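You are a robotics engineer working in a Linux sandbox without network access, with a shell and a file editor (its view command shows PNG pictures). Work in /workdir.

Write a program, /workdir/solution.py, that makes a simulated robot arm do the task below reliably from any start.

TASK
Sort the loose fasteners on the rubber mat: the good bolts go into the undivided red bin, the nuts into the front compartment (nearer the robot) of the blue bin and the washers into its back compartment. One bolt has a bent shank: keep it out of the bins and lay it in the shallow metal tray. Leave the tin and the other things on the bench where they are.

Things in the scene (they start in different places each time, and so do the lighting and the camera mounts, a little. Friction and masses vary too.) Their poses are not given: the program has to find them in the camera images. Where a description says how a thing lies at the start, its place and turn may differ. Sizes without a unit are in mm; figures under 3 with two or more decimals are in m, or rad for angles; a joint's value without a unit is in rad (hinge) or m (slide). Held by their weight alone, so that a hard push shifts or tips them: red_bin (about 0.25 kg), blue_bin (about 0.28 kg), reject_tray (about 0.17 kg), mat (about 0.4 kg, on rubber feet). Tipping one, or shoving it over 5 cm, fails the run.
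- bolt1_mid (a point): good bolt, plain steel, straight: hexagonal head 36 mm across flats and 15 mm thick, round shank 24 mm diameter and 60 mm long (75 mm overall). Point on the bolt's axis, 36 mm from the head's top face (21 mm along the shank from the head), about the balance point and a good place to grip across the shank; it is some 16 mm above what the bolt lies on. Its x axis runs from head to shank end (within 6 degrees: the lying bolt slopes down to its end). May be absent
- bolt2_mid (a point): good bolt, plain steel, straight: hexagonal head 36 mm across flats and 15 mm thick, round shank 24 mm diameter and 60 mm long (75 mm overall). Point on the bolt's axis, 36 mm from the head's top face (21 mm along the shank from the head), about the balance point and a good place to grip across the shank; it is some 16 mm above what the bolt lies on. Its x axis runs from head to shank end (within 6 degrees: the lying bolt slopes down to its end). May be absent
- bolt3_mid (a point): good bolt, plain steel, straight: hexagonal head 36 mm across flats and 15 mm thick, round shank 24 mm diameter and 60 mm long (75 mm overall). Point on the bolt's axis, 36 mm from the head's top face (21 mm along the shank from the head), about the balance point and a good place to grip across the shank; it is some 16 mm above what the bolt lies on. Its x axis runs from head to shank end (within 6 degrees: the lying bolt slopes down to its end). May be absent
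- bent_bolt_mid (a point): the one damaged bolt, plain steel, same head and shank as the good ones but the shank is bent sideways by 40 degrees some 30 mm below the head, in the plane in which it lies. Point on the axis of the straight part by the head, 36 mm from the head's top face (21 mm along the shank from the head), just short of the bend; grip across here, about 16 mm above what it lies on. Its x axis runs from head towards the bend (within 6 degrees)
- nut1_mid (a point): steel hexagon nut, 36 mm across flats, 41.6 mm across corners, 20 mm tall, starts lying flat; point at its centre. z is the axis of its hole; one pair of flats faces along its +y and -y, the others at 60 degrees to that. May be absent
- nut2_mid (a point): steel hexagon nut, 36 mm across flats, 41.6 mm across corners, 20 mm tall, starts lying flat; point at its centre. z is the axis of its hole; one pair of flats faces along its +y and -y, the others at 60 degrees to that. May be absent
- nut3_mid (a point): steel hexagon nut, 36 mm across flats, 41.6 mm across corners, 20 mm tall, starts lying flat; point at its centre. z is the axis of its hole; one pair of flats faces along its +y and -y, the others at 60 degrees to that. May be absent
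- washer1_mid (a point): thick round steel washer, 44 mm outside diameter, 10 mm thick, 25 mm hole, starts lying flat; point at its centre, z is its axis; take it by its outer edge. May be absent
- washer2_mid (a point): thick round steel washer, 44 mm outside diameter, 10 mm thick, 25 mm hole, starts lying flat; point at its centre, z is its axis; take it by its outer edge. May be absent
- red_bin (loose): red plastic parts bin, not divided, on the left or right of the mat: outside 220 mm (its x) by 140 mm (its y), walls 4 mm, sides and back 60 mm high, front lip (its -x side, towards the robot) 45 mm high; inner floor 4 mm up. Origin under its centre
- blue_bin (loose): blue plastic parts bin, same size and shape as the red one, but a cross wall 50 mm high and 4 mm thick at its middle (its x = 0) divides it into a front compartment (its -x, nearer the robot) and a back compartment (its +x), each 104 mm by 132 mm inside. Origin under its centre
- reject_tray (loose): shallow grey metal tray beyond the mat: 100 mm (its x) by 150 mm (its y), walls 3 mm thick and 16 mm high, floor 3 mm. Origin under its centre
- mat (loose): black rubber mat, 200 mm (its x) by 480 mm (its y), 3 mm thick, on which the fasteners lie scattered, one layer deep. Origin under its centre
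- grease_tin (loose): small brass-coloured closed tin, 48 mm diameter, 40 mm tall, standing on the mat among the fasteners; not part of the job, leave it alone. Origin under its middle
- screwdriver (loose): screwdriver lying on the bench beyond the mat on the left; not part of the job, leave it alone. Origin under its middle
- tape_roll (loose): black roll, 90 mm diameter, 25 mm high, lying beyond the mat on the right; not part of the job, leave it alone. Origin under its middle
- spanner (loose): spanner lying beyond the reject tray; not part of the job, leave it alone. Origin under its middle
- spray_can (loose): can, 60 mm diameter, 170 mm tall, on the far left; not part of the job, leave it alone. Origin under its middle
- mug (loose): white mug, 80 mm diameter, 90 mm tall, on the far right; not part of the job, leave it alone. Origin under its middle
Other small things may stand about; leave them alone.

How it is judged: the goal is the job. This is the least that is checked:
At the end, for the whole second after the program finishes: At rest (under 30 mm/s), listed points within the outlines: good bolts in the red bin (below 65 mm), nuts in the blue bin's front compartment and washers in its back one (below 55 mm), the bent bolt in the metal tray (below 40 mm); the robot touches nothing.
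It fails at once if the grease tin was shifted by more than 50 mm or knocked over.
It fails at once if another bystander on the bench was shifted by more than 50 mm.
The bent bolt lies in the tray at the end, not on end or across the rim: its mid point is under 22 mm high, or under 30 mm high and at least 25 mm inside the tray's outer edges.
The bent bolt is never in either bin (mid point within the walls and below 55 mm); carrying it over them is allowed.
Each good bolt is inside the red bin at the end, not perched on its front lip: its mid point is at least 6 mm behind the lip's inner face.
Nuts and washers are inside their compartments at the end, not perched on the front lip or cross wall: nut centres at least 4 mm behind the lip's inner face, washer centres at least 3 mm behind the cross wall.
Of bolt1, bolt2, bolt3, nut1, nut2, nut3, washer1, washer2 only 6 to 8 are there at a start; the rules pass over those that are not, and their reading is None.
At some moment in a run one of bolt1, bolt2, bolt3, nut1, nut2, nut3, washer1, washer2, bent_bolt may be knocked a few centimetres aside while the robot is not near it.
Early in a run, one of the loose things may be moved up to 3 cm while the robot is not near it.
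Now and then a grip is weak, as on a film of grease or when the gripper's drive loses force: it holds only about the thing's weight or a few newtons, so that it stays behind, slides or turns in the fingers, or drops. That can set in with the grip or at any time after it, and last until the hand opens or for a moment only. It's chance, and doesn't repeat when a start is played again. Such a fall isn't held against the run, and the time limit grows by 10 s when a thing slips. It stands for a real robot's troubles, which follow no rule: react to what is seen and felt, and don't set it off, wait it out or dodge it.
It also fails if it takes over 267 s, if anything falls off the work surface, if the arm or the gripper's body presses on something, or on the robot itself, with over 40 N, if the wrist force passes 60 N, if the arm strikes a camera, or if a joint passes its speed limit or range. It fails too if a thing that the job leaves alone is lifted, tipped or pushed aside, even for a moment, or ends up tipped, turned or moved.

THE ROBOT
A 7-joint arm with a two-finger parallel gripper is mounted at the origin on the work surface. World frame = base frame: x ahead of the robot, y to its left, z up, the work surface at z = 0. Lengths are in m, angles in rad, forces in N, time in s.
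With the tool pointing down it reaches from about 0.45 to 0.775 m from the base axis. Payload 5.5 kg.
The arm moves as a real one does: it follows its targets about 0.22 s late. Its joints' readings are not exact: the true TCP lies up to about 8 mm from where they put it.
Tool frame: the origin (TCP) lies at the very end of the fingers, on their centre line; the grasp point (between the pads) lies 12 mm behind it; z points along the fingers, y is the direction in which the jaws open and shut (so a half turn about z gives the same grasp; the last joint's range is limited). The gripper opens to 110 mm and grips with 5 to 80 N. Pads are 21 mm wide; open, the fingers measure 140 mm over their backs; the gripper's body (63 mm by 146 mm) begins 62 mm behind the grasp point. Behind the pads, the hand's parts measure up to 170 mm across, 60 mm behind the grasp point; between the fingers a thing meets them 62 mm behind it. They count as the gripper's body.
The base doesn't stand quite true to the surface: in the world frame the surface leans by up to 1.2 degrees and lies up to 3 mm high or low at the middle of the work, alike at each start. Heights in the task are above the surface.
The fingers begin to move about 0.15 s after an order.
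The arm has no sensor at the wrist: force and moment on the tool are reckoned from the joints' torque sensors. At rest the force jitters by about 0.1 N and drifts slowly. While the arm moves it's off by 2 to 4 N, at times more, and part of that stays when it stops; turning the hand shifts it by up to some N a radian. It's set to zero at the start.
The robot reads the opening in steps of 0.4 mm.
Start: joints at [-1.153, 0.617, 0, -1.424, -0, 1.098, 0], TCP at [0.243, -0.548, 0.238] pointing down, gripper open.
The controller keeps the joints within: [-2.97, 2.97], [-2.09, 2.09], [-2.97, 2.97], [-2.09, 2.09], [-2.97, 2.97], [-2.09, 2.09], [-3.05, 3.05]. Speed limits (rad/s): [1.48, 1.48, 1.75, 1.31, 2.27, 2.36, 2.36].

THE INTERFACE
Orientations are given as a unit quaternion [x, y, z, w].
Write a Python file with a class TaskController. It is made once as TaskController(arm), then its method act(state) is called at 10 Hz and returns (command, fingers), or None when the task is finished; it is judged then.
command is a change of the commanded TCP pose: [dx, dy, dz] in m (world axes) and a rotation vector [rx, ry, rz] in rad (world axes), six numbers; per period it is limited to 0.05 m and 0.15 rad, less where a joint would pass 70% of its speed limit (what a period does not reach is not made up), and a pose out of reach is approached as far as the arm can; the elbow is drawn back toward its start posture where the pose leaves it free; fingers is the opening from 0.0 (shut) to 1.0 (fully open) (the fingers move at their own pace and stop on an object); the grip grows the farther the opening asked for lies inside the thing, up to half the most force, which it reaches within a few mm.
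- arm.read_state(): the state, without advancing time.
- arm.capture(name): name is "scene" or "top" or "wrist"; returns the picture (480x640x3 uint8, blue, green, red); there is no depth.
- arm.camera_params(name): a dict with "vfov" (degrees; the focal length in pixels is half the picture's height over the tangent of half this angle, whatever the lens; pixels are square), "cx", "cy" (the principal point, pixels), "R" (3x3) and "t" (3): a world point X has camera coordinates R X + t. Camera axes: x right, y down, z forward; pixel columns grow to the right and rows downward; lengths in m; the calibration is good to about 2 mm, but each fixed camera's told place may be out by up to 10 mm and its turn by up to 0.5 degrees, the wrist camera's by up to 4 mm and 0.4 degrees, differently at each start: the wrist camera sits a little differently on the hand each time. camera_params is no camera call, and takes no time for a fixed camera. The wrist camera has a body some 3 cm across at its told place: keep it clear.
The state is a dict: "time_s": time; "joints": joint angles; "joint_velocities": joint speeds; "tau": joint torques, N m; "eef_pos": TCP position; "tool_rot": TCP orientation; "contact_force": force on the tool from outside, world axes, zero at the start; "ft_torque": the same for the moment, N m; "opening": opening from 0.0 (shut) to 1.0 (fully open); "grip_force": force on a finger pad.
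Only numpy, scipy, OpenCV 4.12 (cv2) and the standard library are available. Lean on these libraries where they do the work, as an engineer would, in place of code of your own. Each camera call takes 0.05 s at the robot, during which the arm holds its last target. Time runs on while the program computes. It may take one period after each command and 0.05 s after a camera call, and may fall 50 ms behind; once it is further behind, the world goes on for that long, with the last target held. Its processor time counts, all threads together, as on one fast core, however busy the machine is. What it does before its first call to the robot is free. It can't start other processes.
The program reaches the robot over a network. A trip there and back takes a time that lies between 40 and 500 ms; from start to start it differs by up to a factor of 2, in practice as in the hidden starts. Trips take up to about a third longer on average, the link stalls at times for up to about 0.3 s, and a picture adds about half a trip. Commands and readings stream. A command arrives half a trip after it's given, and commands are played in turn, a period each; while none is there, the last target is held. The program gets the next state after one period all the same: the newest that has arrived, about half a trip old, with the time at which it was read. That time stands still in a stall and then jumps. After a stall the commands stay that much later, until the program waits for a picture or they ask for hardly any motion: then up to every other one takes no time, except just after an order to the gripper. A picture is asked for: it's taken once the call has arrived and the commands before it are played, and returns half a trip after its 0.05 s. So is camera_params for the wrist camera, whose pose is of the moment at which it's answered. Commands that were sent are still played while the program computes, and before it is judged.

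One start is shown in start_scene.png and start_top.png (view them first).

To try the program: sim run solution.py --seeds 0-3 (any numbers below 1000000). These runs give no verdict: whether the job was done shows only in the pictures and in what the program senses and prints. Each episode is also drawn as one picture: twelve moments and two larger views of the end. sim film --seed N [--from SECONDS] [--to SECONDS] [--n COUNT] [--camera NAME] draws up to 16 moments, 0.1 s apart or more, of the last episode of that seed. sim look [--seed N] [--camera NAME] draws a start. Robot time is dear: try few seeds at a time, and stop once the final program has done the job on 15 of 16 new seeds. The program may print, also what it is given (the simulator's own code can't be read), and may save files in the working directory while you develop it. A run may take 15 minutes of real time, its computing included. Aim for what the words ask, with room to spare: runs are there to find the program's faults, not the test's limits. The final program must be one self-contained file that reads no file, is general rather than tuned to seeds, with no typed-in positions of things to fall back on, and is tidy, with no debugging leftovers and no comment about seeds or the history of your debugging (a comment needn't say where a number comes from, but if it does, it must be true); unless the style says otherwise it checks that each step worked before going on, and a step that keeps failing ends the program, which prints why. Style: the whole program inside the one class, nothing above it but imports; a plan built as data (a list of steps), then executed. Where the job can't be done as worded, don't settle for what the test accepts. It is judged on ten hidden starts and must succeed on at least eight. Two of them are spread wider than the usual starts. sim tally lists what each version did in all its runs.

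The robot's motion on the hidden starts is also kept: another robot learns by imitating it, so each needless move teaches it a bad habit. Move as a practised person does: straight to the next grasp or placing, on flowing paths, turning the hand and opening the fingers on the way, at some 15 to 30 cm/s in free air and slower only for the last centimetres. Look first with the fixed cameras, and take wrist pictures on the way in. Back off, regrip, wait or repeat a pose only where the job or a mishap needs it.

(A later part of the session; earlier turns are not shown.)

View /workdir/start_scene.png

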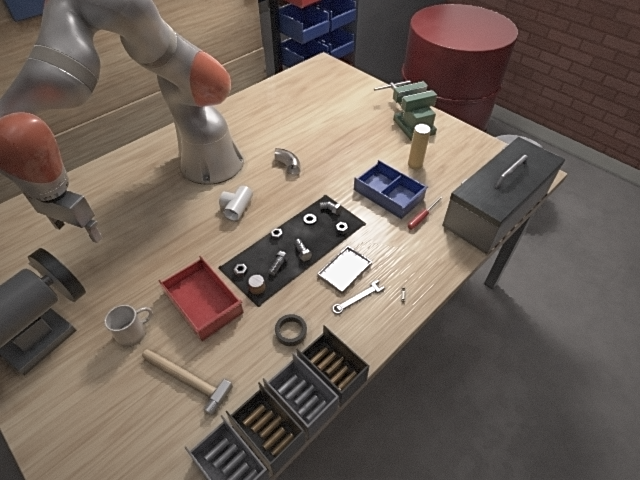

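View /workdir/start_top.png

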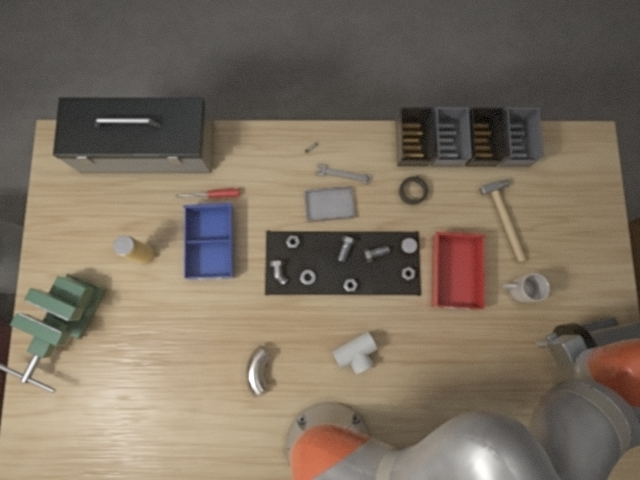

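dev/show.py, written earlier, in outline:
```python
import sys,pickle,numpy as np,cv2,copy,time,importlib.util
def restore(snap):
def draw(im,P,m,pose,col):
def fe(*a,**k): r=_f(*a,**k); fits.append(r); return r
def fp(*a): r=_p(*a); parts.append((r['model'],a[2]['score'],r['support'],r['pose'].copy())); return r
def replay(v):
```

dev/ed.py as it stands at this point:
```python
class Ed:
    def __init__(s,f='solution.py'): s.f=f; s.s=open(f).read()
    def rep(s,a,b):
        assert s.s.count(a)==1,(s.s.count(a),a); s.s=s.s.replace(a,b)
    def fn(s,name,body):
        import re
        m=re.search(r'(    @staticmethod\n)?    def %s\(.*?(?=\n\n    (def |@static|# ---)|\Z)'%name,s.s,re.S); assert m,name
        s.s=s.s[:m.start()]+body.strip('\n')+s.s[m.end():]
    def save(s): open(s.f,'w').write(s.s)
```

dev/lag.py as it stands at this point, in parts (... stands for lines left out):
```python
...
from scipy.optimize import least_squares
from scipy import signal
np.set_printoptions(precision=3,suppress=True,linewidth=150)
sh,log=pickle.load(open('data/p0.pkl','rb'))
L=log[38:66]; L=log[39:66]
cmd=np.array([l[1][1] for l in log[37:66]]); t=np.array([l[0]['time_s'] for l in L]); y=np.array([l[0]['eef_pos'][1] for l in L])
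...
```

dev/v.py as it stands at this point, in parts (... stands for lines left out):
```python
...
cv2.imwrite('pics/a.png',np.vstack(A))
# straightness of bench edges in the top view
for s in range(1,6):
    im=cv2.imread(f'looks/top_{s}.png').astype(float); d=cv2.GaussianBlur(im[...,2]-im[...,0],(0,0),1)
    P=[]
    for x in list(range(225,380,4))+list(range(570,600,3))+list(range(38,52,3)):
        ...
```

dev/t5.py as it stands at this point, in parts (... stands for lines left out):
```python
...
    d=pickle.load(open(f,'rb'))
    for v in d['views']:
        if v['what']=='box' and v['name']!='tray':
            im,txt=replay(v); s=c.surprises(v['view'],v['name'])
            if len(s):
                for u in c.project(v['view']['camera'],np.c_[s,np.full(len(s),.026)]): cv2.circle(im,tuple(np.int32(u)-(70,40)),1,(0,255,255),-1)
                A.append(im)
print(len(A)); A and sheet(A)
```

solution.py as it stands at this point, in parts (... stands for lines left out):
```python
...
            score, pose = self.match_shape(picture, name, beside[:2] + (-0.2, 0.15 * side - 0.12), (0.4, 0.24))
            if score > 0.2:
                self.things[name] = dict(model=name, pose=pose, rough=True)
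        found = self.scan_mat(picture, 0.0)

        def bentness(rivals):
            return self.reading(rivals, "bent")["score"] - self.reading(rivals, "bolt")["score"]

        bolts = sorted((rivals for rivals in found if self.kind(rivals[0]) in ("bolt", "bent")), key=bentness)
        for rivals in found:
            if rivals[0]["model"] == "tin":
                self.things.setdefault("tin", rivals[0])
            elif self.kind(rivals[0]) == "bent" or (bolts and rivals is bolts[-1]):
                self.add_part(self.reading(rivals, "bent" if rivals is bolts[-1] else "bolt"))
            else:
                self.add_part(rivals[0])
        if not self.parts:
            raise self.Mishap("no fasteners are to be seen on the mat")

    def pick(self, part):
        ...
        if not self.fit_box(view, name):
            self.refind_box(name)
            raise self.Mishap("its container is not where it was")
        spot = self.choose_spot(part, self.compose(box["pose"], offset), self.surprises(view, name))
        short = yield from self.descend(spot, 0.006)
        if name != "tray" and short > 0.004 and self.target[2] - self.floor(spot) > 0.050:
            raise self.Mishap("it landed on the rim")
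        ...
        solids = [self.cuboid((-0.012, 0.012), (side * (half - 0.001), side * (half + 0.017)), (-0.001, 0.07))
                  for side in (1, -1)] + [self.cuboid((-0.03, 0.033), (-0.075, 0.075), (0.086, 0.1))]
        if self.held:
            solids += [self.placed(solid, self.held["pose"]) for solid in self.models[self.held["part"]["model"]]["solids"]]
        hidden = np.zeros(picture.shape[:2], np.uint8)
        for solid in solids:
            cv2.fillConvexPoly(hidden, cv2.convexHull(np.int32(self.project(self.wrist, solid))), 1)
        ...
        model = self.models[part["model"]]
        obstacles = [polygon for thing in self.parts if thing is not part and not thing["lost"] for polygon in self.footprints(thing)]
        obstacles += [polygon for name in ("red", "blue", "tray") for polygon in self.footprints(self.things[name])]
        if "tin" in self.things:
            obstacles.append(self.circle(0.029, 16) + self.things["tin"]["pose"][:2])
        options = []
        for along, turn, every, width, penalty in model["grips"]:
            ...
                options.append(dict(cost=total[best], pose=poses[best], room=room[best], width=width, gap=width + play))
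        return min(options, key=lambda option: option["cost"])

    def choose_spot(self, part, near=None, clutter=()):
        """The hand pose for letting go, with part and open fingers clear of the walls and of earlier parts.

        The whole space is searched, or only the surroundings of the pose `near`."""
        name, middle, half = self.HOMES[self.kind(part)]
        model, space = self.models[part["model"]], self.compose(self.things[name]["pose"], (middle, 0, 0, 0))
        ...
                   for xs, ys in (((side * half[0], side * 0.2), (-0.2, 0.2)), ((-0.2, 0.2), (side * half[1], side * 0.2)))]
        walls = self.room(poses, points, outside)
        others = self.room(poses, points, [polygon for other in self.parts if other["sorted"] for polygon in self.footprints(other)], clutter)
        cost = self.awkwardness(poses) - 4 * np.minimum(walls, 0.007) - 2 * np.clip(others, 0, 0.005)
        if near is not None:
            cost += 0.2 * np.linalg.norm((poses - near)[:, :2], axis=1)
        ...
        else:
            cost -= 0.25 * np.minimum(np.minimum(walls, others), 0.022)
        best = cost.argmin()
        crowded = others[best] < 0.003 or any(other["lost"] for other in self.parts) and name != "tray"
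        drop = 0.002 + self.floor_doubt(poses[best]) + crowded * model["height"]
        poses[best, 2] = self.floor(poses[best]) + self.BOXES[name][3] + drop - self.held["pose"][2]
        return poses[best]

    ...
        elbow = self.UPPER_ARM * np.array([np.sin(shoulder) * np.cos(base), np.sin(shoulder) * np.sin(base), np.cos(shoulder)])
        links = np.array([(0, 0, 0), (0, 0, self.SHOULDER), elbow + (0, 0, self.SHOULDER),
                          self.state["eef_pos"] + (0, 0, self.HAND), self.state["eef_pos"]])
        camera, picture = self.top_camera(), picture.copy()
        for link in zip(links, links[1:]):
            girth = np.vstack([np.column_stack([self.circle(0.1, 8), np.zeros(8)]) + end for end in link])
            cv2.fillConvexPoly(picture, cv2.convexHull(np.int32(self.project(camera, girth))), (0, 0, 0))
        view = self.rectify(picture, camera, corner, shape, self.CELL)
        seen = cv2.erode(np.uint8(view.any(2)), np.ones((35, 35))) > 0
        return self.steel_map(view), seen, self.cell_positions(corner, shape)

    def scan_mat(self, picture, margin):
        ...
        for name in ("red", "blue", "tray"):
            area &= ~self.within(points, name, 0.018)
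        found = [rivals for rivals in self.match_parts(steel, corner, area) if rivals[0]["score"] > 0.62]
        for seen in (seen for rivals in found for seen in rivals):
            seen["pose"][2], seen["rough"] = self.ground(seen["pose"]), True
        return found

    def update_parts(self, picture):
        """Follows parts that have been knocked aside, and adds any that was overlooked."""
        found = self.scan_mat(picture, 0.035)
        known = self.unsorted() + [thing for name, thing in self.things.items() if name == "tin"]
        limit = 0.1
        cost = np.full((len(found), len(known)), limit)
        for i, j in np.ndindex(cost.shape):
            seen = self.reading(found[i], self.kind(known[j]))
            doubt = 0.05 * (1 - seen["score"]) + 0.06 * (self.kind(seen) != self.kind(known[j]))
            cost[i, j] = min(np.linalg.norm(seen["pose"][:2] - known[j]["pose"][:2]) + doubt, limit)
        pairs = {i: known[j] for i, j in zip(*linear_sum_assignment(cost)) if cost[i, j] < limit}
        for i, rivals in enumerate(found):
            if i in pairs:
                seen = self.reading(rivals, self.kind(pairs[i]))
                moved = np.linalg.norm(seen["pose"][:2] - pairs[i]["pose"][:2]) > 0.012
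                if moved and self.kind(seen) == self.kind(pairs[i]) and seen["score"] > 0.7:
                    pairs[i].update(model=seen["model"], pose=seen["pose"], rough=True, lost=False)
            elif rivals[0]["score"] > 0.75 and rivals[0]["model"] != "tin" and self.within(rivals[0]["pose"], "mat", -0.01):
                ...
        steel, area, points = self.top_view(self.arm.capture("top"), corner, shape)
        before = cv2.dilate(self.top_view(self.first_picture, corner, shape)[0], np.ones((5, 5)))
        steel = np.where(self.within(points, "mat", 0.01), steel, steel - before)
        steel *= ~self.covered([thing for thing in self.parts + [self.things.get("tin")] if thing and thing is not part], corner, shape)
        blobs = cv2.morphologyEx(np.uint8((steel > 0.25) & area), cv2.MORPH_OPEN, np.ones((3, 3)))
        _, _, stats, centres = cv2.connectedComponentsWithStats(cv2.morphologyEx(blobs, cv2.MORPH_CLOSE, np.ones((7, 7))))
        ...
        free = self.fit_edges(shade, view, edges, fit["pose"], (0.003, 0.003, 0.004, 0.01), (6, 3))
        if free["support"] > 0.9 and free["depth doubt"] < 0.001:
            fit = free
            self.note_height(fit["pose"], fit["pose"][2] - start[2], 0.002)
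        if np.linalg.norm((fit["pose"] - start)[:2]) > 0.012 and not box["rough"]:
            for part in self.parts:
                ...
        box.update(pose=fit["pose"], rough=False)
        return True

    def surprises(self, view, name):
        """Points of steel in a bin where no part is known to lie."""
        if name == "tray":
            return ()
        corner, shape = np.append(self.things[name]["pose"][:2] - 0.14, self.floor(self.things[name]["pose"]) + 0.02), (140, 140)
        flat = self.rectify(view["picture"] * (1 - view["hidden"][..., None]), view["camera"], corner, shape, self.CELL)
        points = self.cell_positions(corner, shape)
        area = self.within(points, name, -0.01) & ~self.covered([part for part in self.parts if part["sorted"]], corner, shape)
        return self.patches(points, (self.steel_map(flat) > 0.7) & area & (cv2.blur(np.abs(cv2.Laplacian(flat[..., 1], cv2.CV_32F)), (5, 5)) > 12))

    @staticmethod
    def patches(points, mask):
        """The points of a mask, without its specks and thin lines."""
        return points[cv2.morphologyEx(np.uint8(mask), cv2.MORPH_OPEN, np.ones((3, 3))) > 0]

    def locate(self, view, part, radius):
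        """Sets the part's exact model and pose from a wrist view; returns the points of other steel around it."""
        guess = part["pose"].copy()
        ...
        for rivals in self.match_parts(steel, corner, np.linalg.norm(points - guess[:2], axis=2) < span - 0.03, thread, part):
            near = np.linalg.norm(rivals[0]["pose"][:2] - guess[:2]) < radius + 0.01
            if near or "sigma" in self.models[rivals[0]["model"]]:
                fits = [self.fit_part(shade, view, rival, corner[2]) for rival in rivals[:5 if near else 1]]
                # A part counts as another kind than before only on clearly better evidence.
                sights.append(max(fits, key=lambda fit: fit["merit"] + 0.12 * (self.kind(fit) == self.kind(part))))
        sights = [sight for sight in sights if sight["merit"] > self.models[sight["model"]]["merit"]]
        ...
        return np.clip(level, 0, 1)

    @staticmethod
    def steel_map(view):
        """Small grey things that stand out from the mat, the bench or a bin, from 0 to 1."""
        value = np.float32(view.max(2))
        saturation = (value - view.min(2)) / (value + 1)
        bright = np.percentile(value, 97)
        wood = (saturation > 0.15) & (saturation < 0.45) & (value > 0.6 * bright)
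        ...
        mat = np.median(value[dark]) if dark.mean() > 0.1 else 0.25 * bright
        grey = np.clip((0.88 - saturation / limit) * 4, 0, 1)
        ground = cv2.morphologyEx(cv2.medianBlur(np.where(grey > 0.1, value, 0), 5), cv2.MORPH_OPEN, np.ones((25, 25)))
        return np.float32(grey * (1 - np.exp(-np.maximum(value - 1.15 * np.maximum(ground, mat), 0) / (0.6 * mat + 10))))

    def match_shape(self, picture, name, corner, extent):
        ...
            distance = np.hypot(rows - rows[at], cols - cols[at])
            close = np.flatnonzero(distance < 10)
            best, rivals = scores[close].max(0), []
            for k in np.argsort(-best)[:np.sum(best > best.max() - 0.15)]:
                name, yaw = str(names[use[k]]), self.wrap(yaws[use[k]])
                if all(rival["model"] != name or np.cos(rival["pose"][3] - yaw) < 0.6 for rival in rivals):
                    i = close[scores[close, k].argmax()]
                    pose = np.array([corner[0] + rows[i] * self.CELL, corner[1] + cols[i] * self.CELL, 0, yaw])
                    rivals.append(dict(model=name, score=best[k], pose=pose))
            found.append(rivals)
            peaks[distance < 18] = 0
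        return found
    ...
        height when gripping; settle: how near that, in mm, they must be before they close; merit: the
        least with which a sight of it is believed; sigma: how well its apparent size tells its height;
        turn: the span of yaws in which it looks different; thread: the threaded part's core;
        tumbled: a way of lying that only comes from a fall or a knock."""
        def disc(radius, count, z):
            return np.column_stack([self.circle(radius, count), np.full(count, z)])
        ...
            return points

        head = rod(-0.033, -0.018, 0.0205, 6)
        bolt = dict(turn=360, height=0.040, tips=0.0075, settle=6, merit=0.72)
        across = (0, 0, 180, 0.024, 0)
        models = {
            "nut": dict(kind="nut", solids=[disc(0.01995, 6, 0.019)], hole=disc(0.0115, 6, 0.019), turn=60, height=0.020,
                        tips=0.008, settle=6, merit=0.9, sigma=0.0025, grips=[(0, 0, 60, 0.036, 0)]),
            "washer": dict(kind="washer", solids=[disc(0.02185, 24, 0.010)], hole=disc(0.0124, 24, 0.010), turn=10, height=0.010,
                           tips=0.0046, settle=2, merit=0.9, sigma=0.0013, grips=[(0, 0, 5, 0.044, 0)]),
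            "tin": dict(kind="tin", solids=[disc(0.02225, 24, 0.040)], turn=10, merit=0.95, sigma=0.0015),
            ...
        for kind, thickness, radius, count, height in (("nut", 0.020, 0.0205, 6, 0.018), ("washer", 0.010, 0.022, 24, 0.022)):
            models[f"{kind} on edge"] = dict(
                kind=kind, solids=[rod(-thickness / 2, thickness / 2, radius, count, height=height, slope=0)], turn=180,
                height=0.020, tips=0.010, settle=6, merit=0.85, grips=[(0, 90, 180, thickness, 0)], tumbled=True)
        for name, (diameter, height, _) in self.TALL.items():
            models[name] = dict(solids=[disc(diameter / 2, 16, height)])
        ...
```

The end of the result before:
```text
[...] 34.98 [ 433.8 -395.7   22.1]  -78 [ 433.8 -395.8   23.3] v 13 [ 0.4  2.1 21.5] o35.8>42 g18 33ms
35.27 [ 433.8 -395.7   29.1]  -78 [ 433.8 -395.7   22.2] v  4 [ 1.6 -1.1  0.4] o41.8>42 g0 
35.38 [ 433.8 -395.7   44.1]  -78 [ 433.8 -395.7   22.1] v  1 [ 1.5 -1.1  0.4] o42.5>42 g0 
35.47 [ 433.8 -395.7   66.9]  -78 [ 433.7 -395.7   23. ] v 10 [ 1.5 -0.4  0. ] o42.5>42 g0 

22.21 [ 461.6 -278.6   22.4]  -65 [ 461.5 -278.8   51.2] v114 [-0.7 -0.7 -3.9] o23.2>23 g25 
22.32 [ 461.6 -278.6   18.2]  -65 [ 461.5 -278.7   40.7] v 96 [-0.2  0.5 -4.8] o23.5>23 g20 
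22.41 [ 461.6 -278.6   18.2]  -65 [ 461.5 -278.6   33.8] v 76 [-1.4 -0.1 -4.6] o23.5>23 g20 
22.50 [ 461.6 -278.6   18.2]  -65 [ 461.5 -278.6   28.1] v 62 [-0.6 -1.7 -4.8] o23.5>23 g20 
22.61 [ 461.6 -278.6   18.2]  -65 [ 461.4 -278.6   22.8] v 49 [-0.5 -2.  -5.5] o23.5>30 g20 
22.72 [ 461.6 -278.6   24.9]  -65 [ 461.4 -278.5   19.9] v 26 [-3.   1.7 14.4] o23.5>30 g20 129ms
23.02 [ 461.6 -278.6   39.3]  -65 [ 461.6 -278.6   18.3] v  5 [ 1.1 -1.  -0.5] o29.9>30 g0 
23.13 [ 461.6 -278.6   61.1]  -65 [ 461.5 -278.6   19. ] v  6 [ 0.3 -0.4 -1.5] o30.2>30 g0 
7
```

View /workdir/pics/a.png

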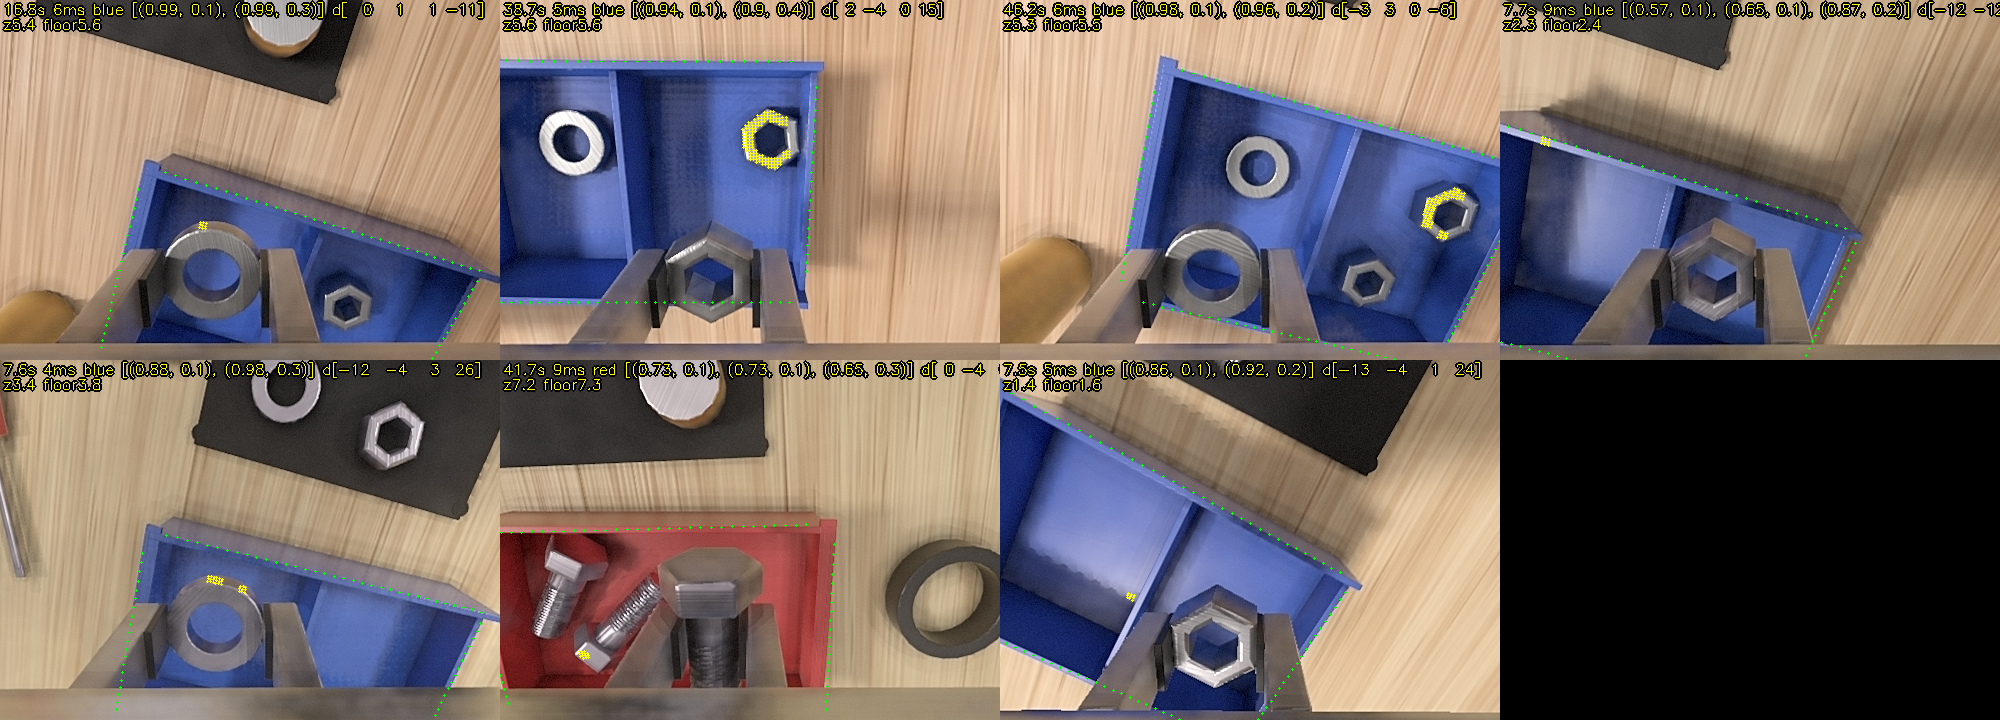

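```bash
cd /workdir; export OPENBLAS_NUM_THREADS=1; python3 - <<'E'
import sys; sys.path.insert(0,'dev')
from show import *
d=pickle.load(open('runs/r_10274.pkl','rb'))
for v in d['views']:
    s=v['snap']; print('%.1f'%s['state']['time_s'],np.round(s['things']['blue']['pose']*1e3),[np.round(p['pose'][:2]*1e3) for p in s['parts'] if p['sorted'] and p['model']=='nut'])
sheet([replay(v)[0] for v in d['views'] if v['what']=='box' and v['name']=='blue'])
E
```

View /workdir/pics/a.png

```text
3.3 [405. 485.   0. -35.] []
7.6 [404. 491.   0. -35.] []
10.9 [395. 485.   5. -47.] [array([347., 487.])]
13.6 [395. 485.   5. -47.] [array([347., 487.])]
16.8 [395. 485.   5. -47.] [array([347., 487.])]
20.2 [395. 486.   5. -59.] [array([347., 487.])]
24.5 [395. 486.   5. -59.] [array([347., 487.])]
27.7 [395. 486.   5. -59.] [array([347., 487.])]
31.2 [395. 486.   5. -59.] [array([347., 487.])]
34.5 [395. 486.   5. -59.] [array([347., 487.])]
38.7 [395. 486.   5. -59.] [array([347., 487.])]
42.1 [397. 482.   6. -43.] [array([347., 487.]), array([339., 523.])]
46.2 [397. 482.   6. -43.] [array([347., 487.]), array([339., 523.])]
50.0 [394. 485.   5. -49.] [array([347., 487.]), array([339., 523.])]
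53.2 [394. 485.   5. -49.] [array([347., 487.]), array([339., 523.])]
55.9 [394. 485.   5. -49.] [array([347., 487.]), array([339., 523.])]
```

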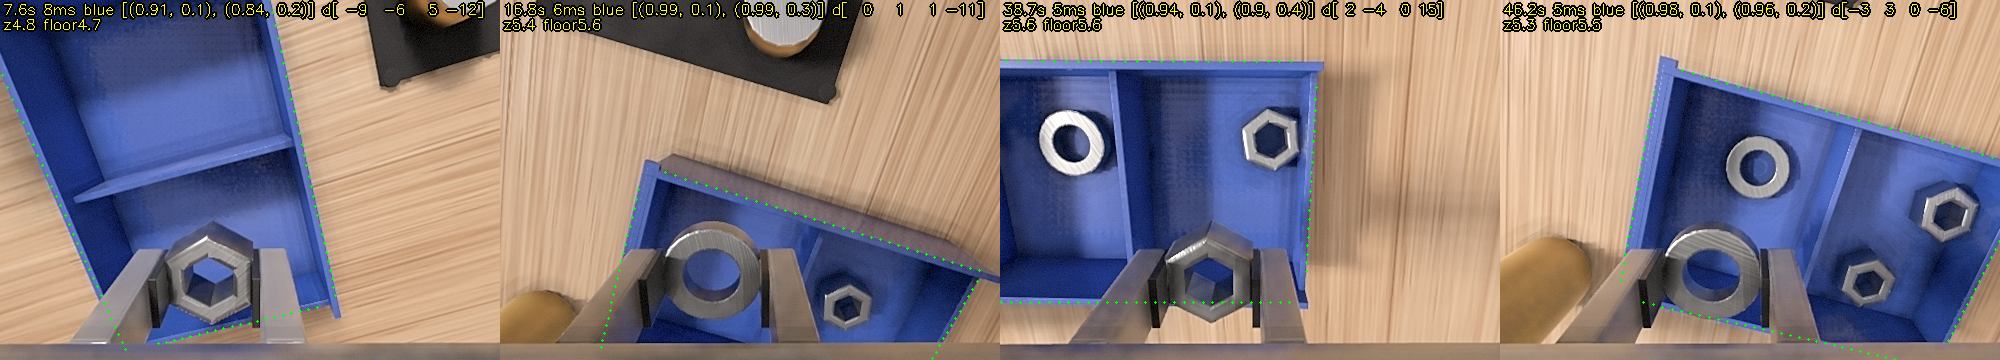

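```bash
cd /workdir; cat > dev/e3.py <<'E'
from ed import Ed
e=Ed()
e.rep("camera, picture = self.top_camera(), picture.copy()","camera, picture = self.top_camera(), np.maximum(picture, 1)")
e.rep("return self.steel_map(view), seen,","return self.steel_map(view, 0.3), seen,")
e.rep("def steel_map(view):","def steel_map(view, softness=0.0):")
e.rep('''"""Small grey things that stand out from the mat, the bench or a bin, from 0 to 1."""''','''"""Small grey things that stand out from the mat, the bench or a bin, from 0 to 1.

        `softness` keeps the map from saturating, which would close the holes in a blurred picture."""''')
e.rep("/ (0.6 * mat + 10))))","/ (0.6 * mat + 10 + softness * bright))))")
e.rep('''        found = self.scan_mat(picture, 0.0)

        def bentness(rivals):
            return self.reading(rivals, "bent")["score"] - self.reading(rivals, "bolt")["score"]

        bolts = sorted((rivals for rivals in found if self.kind(rivals[0]) in ("bolt", "bent")), key=bentness)
        for rivals in found:
            if rivals[0]["model"] == "tin":
                self.things.setdefault("tin", rivals[0])
            elif self.kind(rivals[0]) == "bent" or (bolts and rivals is bolts[-1]):
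                self.add_part(self.reading(rivals, "bent" if rivals is bolts[-1] else "bolt"))
            else:
                self.add_part(rivals[0])
        if not self.parts:
            raise self.Mishap("no fasteners are to be seen on the mat")
''','''        found = self.scan_mat(picture, 0.0)
        if len(found) < 3:
            raise self.Mishap("the top camera shows no fasteners on the mat")
        # There is one tin and one bent bolt: each is the thing that looks most like it and least like a good part.
        good = ("bolt", "nut", "washer")
        for kind in ("tin", "bent"):
            found.sort(key=lambda rivals: self.reading(rivals, kind)["score"] - self.reading(rivals, *good)["score"])
            seen = self.reading(found.pop(), kind)
            if kind == "tin":
                self.things["tin"] = seen
            else:
                self.add_part(seen)
        for rivals in found:
            self.add_part(self.reading(rivals, *good))
''')
e.fn('reading','''
    def reading(self, rivals, *kinds):
        """The best of a thing's rival readings that is of one of these kinds."""
        return next(rival for rival in rivals if self.kind(rival) in kinds)
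''')
e.rep('''            for k in np.argsort(-best)[:np.sum(best > best.max() - 0.15)]:
                name, yaw = str(names[use[k]]), self.wrap(yaws[use[k]])
                if all(rival["model"] != name or np.cos(rival["pose"][3] - yaw) < 0.6 for rival in rivals):
                    i = close[scores[close, k].argmax()]
                    pose = np.array([corner[0] + rows[i] * self.CELL, corner[1] + cols[i] * self.CELL, 0, yaw])
                    rivals.append(dict(model=name, score=best[k], pose=pose))
''','''            while best.max() > -1:
                k = best.argmax()
                i, name, yaw = close[scores[close, k].argmax()], names[use[k]], yaws[use[k]]
                pose = np.array([corner[0] + rows[i] * self.CELL, corner[1] + cols[i] * self.CELL, 0, self.wrap(yaw)])
                rivals.append(dict(model=str(name), score=best[k], pose=pose))
                best[(names[use] == name) & (np.cos(yaws[use] - yaw) > 0.6)] = -1
''')
e.rep('''for rival in rivals[:5 if near else 1]]''','''for rival in rivals[:5 if near else 1]
                        if rival["score"] > rivals[0]["score"] - 0.15]''')
e.rep('''        for seen in (seen for rivals in found for seen in rivals):
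            seen["pose"][2], seen["rough"] = self.ground(seen["pose"]), True
''','''        for rivals in found:
            ground = self.ground(rivals[0]["pose"])
            for seen in rivals:
                seen["pose"][2], seen["rough"] = ground, True
''')
e.rep('''        known = self.unsorted() + [thing for name, thing in self.things.items() if name == "tin"]
''','''        known = self.unsorted() + [self.things["tin"]]
''')
e.rep('''            doubt = 0.05 * (1 - seen["score"]) + 0.06 * (self.kind(seen) != self.kind(known[j]))
''','''            doubt = 0.05 * (1 - seen["score"]) + min(0.5 * (found[i][0]["score"] - seen["score"]), 0.06)
''')
e.rep('''if moved and self.kind(seen) == self.kind(pairs[i]) and seen["score"] > 0.7:''','''if moved and seen["score"] > max(0.7, rivals[0]["score"] - 0.06):''')
e.rep('''        if "tin" in self.things:
            obstacles.append(''','''        obstacles.append(''')
e.rep('''[thing for thing in self.parts + [self.things.get("tin")] if thing and thing is not part]''','''[thing for thing in self.parts + [self.things["tin"]] if thing is not part]''')
e.rep('''            solids += [self.placed(solid, self.held["pose"]) for solid in self.models[self.held["part"]["model"]]["solids"]]
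''','''            model = self.models[self.held["part"]["model"]]
            held = [np.vstack([solid, solid * (1, 1, 0)]) if "hole" in model else solid for solid in model["solids"]]
            solids += [self.placed(1.1 * solid, self.held["pose"] - (0, 0, 0.002, 0)) for solid in held]
''')
e.fn('surprises','''
    def surprises(self, view, name):
        """Points of steel in a bin where no part was put, and whether its parts have shifted at all."""
        if name == "tray":
            return (), False
        box = self.things[name]["pose"]
        corner, shape = np.append(box[:2] - 0.14, self.floor(box) + 0.022), (140, 140)
        flat = self.rectify(np.maximum(view["picture"], 1) * (1 - view["hidden"][..., None]), view["camera"], corner, shape, self.CELL)
        points, steel = self.cell_positions(corner, shape), self.steel_map(flat)
        inside = self.within(points, name, -0.01) & (cv2.erode(flat.max(2), np.ones((5, 5))) > 0)
        places = [self.covered([part], corner, shape) for part in self.parts if part["sorted"] and self.within(part["pose"], name)]
        gone = any((place & inside).sum() > 0.8 * place.sum() and steel[place].mean() < 0.03 for place in places)
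        detailed = cv2.blur(np.abs(cv2.Laplacian(flat[..., 1], cv2.CV_32F)), (5, 5)) > 12      # unlike glare
        clutter = self.patches(points, (steel > 0.6) & inside & detailed & ~np.any(places, axis=0))
        return (clutter, True) if len(clutter) > 30 else ((), gone)
''')
e.rep('''        spot = self.choose_spot(part, self.compose(box["pose"], offset), self.surprises(view, name))
''','''        clutter, shifted = self.surprises(view, name)
        spot = self.choose_spot(part, None if len(clutter) else self.compose(box["pose"], offset), clutter, shifted)
''')
e.rep("def choose_spot(self, part, near=None, clutter=()):","def choose_spot(self, part, near=None, clutter=(), shifted=False):")
e.rep('''only the surroundings of the pose `near`."""''','''only the surroundings of the pose `near`. If the spot is crowded,
        or what lies there is uncertain because parts have `shifted`, the part is let go above the others."""''')
e.rep("- 4 * np.minimum(walls, 0.007) - 2 * np.clip(others, 0, 0.005)","- 10 * np.minimum(walls, 0.007) - 2 * np.clip(others, 0, 0.007) + 0.02 * (others < 0.004)")
e.rep('''        crowded = others[best] < 0.003 or any(other["lost"] for other in self.parts) and name != "tray"
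        drop = 0.002 + self.floor_doubt(poses[best]) + crowded * model["height"]
''','''        crowded = others[best] < 0.004 or shifted or (name != "tray" and any(other["lost"] for other in self.parts))
        drop = 0.0035 + self.floor_doubt(poses[best]) + crowded * model["pile"]
''')
e.rep("turn=360, height=0.040","turn=360, pile=0.030"); e.rep("turn=60, height=0.020","turn=60, pile=0.017"); e.rep("turn=10, height=0.010","turn=10, pile=0.008"); e.rep("height=0.020, tips=0.010","pile=0.017, tips=0.010")
e.rep("tumbled: a way of lying","pile: how much higher it is let go over others of its kind; tumbled: a way of lying")
e.rep('self.note_height(fit["pose"], fit["pose"][2] - start[2], 0.002)','self.note_height(fit["pose"], fit["pose"][2] - start[2] + 0.001, 0.002)    # rims look a little small')
e.save()
E
PYTHONPATH=dev python3 dev/e3.py; export OPENBLAS_NUM_THREADS=1
cat > dev/surv.py <<'E'
from show import *
import glob,collections
sh,_=pickle.load(open('data/p0.pkl','rb')); st=sh[0][3]; from scipy.spatial.transform import Rotation
class Arm:
    def capture(s,n): return s.im if n=='top' else sh[2][1]
    def camera_params(s,n): return sh[0][2] if n=='top' else sh[2][2]
c.arm=Arm(); c.state=st; c.attitude=Rotation.from_quat(st['tool_rot']); A=[]
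ms=c.match_shape
def m2(p,n,*a): r=ms(p,n,*a); S[n]=round(r[0],2); return r
c.match_shape=m2
for s in range(int(sys.argv[1]),int(sys.argv[2])+1):
    c.arm.im=cv2.imread(f'looks/top_{s}.png'); c.things={}; c.parts=[]; S={}; c.survey()
    f=c.scan_mat(c.arm.im,0); mg={}
    for r in f:
        k=c.kind(r[0]); mg[k]=min(mg.get(k,(9,9)),(round(float(r[0]['score']-next(x for x in r if c.kind(x)!=k)['score']),2),round(float(r[0]['score']),2)))
    n=collections.Counter(c.kind(p) for p in c.parts)
    print(s,list(S.values()),len(c.parts),[n[k] for k in('bolt','nut','washer','bent')],'min %.2f'%min(r[0]['score'] for r in f),{k:mg.get(k,(0,))[0] for k in('bolt','nut','washer','bent','tin')},'r',round(np.hypot(*c.things['tray']['pose'][:2]),2),round(np.hypot(*c.compose(c.things['blue']['pose'],(.054,0,0,0))[:2]),2))
    im=c.arm.im.copy()
    for t in list(c.things.values()):
        if t['model']!='mat': draw(im,c.top,t['model'],t['pose'],(0,255,0))
    for p in c.parts: cv2.putText(im,{'bent':'X'}.get(c.kind(p),c.kind(p)[0]),tuple(np.int32(c.project(c.top,p['pose'][None,:3])[0])+(5,-5)),0,.4,(0,255,255))
    A.append(im[150:350,100:580])
sheet(A)
E
python3 dev/surv.py 1 30; sed -i "s/s=c.surprises(v\['view'\],v\['name'\])/s,g=c.surprises(v['view'],v['name'])/; s/if len(s):/if g:\n                print(f,txt[0],len(s)); s=np.reshape(s,(-1,2))/; s/A and sheet(A)/A and sheet(A,'pics\/b.png')/" dev/t5.py; python3 dev/t5.py
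```

View /workdir/pics/a.png

```text
1 [0.84, 0.8, 0.8, 0.71, 0.82, 0.63] 7 [1, 3, 2, 1] min 0.81 {'bolt': 0.05, 'nut': 0.09, 'washer': 0.27, 'bent': 0.04, 'tin': 0.25} r 0.67 0.66
2 [0.84, 0.84, 0.82, 0.76, 0.71, 0.62] 8 [2, 3, 2, 1] min 0.80 {'bolt': 0.05, 'nut': 0.04, 'washer': 0.28, 'bent': 0.05, 'tin': 0.25} r 0.71 0.7
3 [0.84, 0.85, 0.87, 0.73, 0.91, 0.48] 9 [3, 3, 2, 1] min 0.75 {'bolt': 0.03, 'nut': 0.12, 'washer': 0.25, 'bent': 0.09, 'tin': 0.26} r 0.73 0.67
4 [0.87, 0.83, 0.9, 0.78, 0.86, 0.69] 7 [3, 1, 2, 1] min 0.78 {'bolt': 0.05, 'nut': 0.1, 'washer': 0.22, 'bent': 0.07, 'tin': 0.25} r 0.66 0.66
5 [0.88, 0.77, 0.78, 0.86, 0.14, 0.66] 7 [2, 2, 2, 1] min 0.78 {'bolt': 0.02, 'nut': 0.11, 'washer': 0.23, 'bent': 0.05, 'tin': 0.26} r 0.7 0.7
6 [0.78, 0.75, 0.84, 0.76, 0.81, 0.63] 7 [3, 3, 0, 1] min 0.78 {'bolt': 0.04, 'nut': 0.08, 'washer': 0, 'bent': 0.09, 'tin': 0.24} r 0.67 0.76
7 [0.84, 0.85, 0.83, 0.7, 0.85, 0.72] 7 [2, 2, 2, 1] min 0.79 {'bolt': 0.03, 'nut': 0.09, 'washer': 0.26, 'bent': 0.06, 'tin': 0.25} r 0.69 0.68
8 [0.84, 0.9, 0.88, 0.62, 0.92, 0.62] 7 [3, 1, 2, 1] min 0.84 {'bolt': 0.06, 'nut': 0.06, 'washer': 0.21, 'bent': 0.05, 'tin': 0.24} r 0.7 0.67
9 [0.85, 0.71, 0.82, 0.8, 0.87, 0.6] 7 [3, 1, 2, 1] min 0.79 {'bolt': 0.06, 'nut': 0.12, 'washer': 0.24, 'bent': 0.07, 'tin': 0.26} r 0.7 0.62
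10 [0.82, 0.68, 0.85, 0.85, 0.81, 0.64] 9 [3, 3, 2, 1] min 0.72 {'bolt': 0.02, 'nut': 0.16, 'washer': 0.25, 'bent': 0.01, 'tin': 0.27} r 0.64 0.57
11 [0.82, 0.84, 0.83, 0.78, 0.82, 0.64] 7 [2, 2, 2, 1] min 0.85 {'bolt': 0.06, 'nut': 0.09, 'washer': 0.2, 'bent': 0.1, 'tin': 0.26} r 0.71 0.75
12 [0.83, 0.47, 0.8, 0.74, 0.91, 0.41] 8 [3, 2, 2, 1] min 0.80 {'bolt': 0.07, 'nut': 0.08, 'washer': 0.26, 'bent': 0.1, 'tin': 0.24} r 0.71 0.6
13 [0.8, 0.77, 0.54, 0.76, 0.68, 0.66] 9 [3, 3, 2, 1] min 0.80 {'bolt': 0.04, 'nut': 0.08, 'washer': 0.25, 'bent': 0.07, 'tin': 0.27} r 0.68 0.62
14 [0.84, 0.72, 0.78, 0.53, 0.86, 0.57] 7 [2, 2, 2, 1] min 0.78 {'bolt': 0.05, 'nut': 0.13, 'washer': 0.26, 'bent': 0.06, 'tin': 0.26} r 0.68 0.72
15 [0.8, 0.69, 0.79, 0.59, 0.8, 0.59] 7 [1, 3, 2, 1] min 0.73 {'bolt': 0.05, 'nut': 0.14, 'washer': 0.24, 'bent': 0.07, 'tin': 0.25} r 0.7 0.57
16 [0.8, 0.38, 0.83, 0.74, 0.82, 0.64] 8 [2, 3, 2, 1] min 0.77 {'bolt': 0.06, 'nut': 0.03, 'washer': 0.26, 'bent': 0.08, 'tin': 0.24} r 0.67 0.64
17 [0.8, 0.53, 0.85, 0.67, 0.84, 0.54] 8 [3, 2, 2, 1] min 0.68 {'bolt': 0.04, 'nut': 0.16, 'washer': 0.22, 'bent': 0.04, 'tin': 0.27} r 0.68 0.67
18 [0.83, 0.85, 0.69, 0.74, 0.88, 0.65] 7 [2, 2, 2, 1] min 0.82 {'bolt': 0.06, 'nut': 0.07, 'washer': 0.22, 'bent': 0.05, 'tin': 0.25} r 0.7 0.72
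19 [0.81, 0.7, 0.77, 0.77, 0.85, 0.33] 7 [2, 2, 2, 1] min 0.68 {'bolt': 0.03, 'nut': 0.13, 'washer': 0.23, 'bent': 0.04, 'tin': 0.27} r 0.69 0.52
20 [0.85, 0.9, 0.58, 0.84, 0.82, 0.71] 8 [3, 3, 1, 1] min 0.78 {'bolt': 0.05, 'nut': 0.11, 'washer': 0.22, 'bent': 0.09, 'tin': 0.27} r 0.69 0.69
21 [0.78, 0.49, 0.9, 0.8, 0.77, 0.74] 8 [3, 3, 1, 1] min 0.65 {'bolt': 0.02, 'nut': 0.1, 'washer': 0.24, 'bent': 0.04, 'tin': 0.29} r 0.72 0.74
22 [0.8, 0.81, 0.81, 0.56, 0.89, 0.45] 9 [3, 3, 2, 1] min 0.74 {'bolt': 0.03, 'nut': 0.1, 'washer': 0.26, 'bent': 0.06, 'tin': 0.26} r 0.67 0.57
23 [0.85, 0.71, 0.85, 0.68, 0.9, 0.48] 8 [3, 3, 1, 1] min 0.76 {'bolt': 0.03, 'nut': 0.1, 'washer': 0.27, 'bent': 0.06, 'tin': 0.24} r 0.7 0.74
24 [0.79, 0.81, 0.9, 0.75, 0.58, 0.65] 8 [3, 3, 1, 1] min 0.80 {'bolt': 0.05, 'nut': 0.1, 'washer': 0.24, 'bent': 0.07, 'tin': 0.27} r 0.7 0.66
25 [0.74, 0.58, 0.78, 0.51, 0.86, 0.65] 8 [2, 3, 2, 1] min 0.70 {'bolt': 0.03, 'nut': 0.17, 'washer': 0.24, 'bent': 0.04, 'tin': 0.28} r 0.71 0.57
26 [0.84, 0.88, 0.79, 0.79, 0.81, 0.7] 8 [2, 3, 2, 1] min 0.79 {'bolt': 0.04, 'nut': 0.12, 'washer': 0.25, 'bent': 0.06, 'tin': 0.25} r 0.7 0.73
27 [0.8, 0.9, 0.89, 0.7, 0.89, 0.64] 8 [3, 2, 2, 1] min 0.81 {'bolt': 0.04, 'nut': 0.07, 'washer': 0.23, 'bent': 0.07, 'tin': 0.27} r 0.69 0.71
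28 [0.79, 0.84, 0.88, 0.87, 0.85, 0.74] 9 [3, 3, 2, 1] min 0.84 {'bolt': 0.05, 'nut': 0.06, 'washer': 0.21, 'bent': 0.1, 'tin': 0.25} r 0.69 0.64
29 [0.77, 0.76, 0.84, 0.77, 0.84, 0.62] 9 [3, 3, 2, 1] min 0.81 {'bolt': 0.04, 'nut': 0.02, 'washer': 0.25, 'bent': 0.09, 'tin': 0.24} r 0.68 0.65
30 [0.8, 0.69, 0.56, 0.7, 0.89, 0.46] 8 [3, 3, 1, 1] min 0.81 {'bolt': 0.03, 'nut': 0.08, 'washer': 0.25, 'bent': 0.05, 'tin': 0.23} r 0.73 0.73
runs/r_10274.pkl 38.7s 6ms blue [(0.94, 0.1), (0.9, 0.4)] d[ 2 -4  0 15] 121
runs/r_10274.pkl 46.2s 5ms blue [(0.98, 0.1), (0.96, 0.2)] d[-3  3  0 -6] 124
2
```

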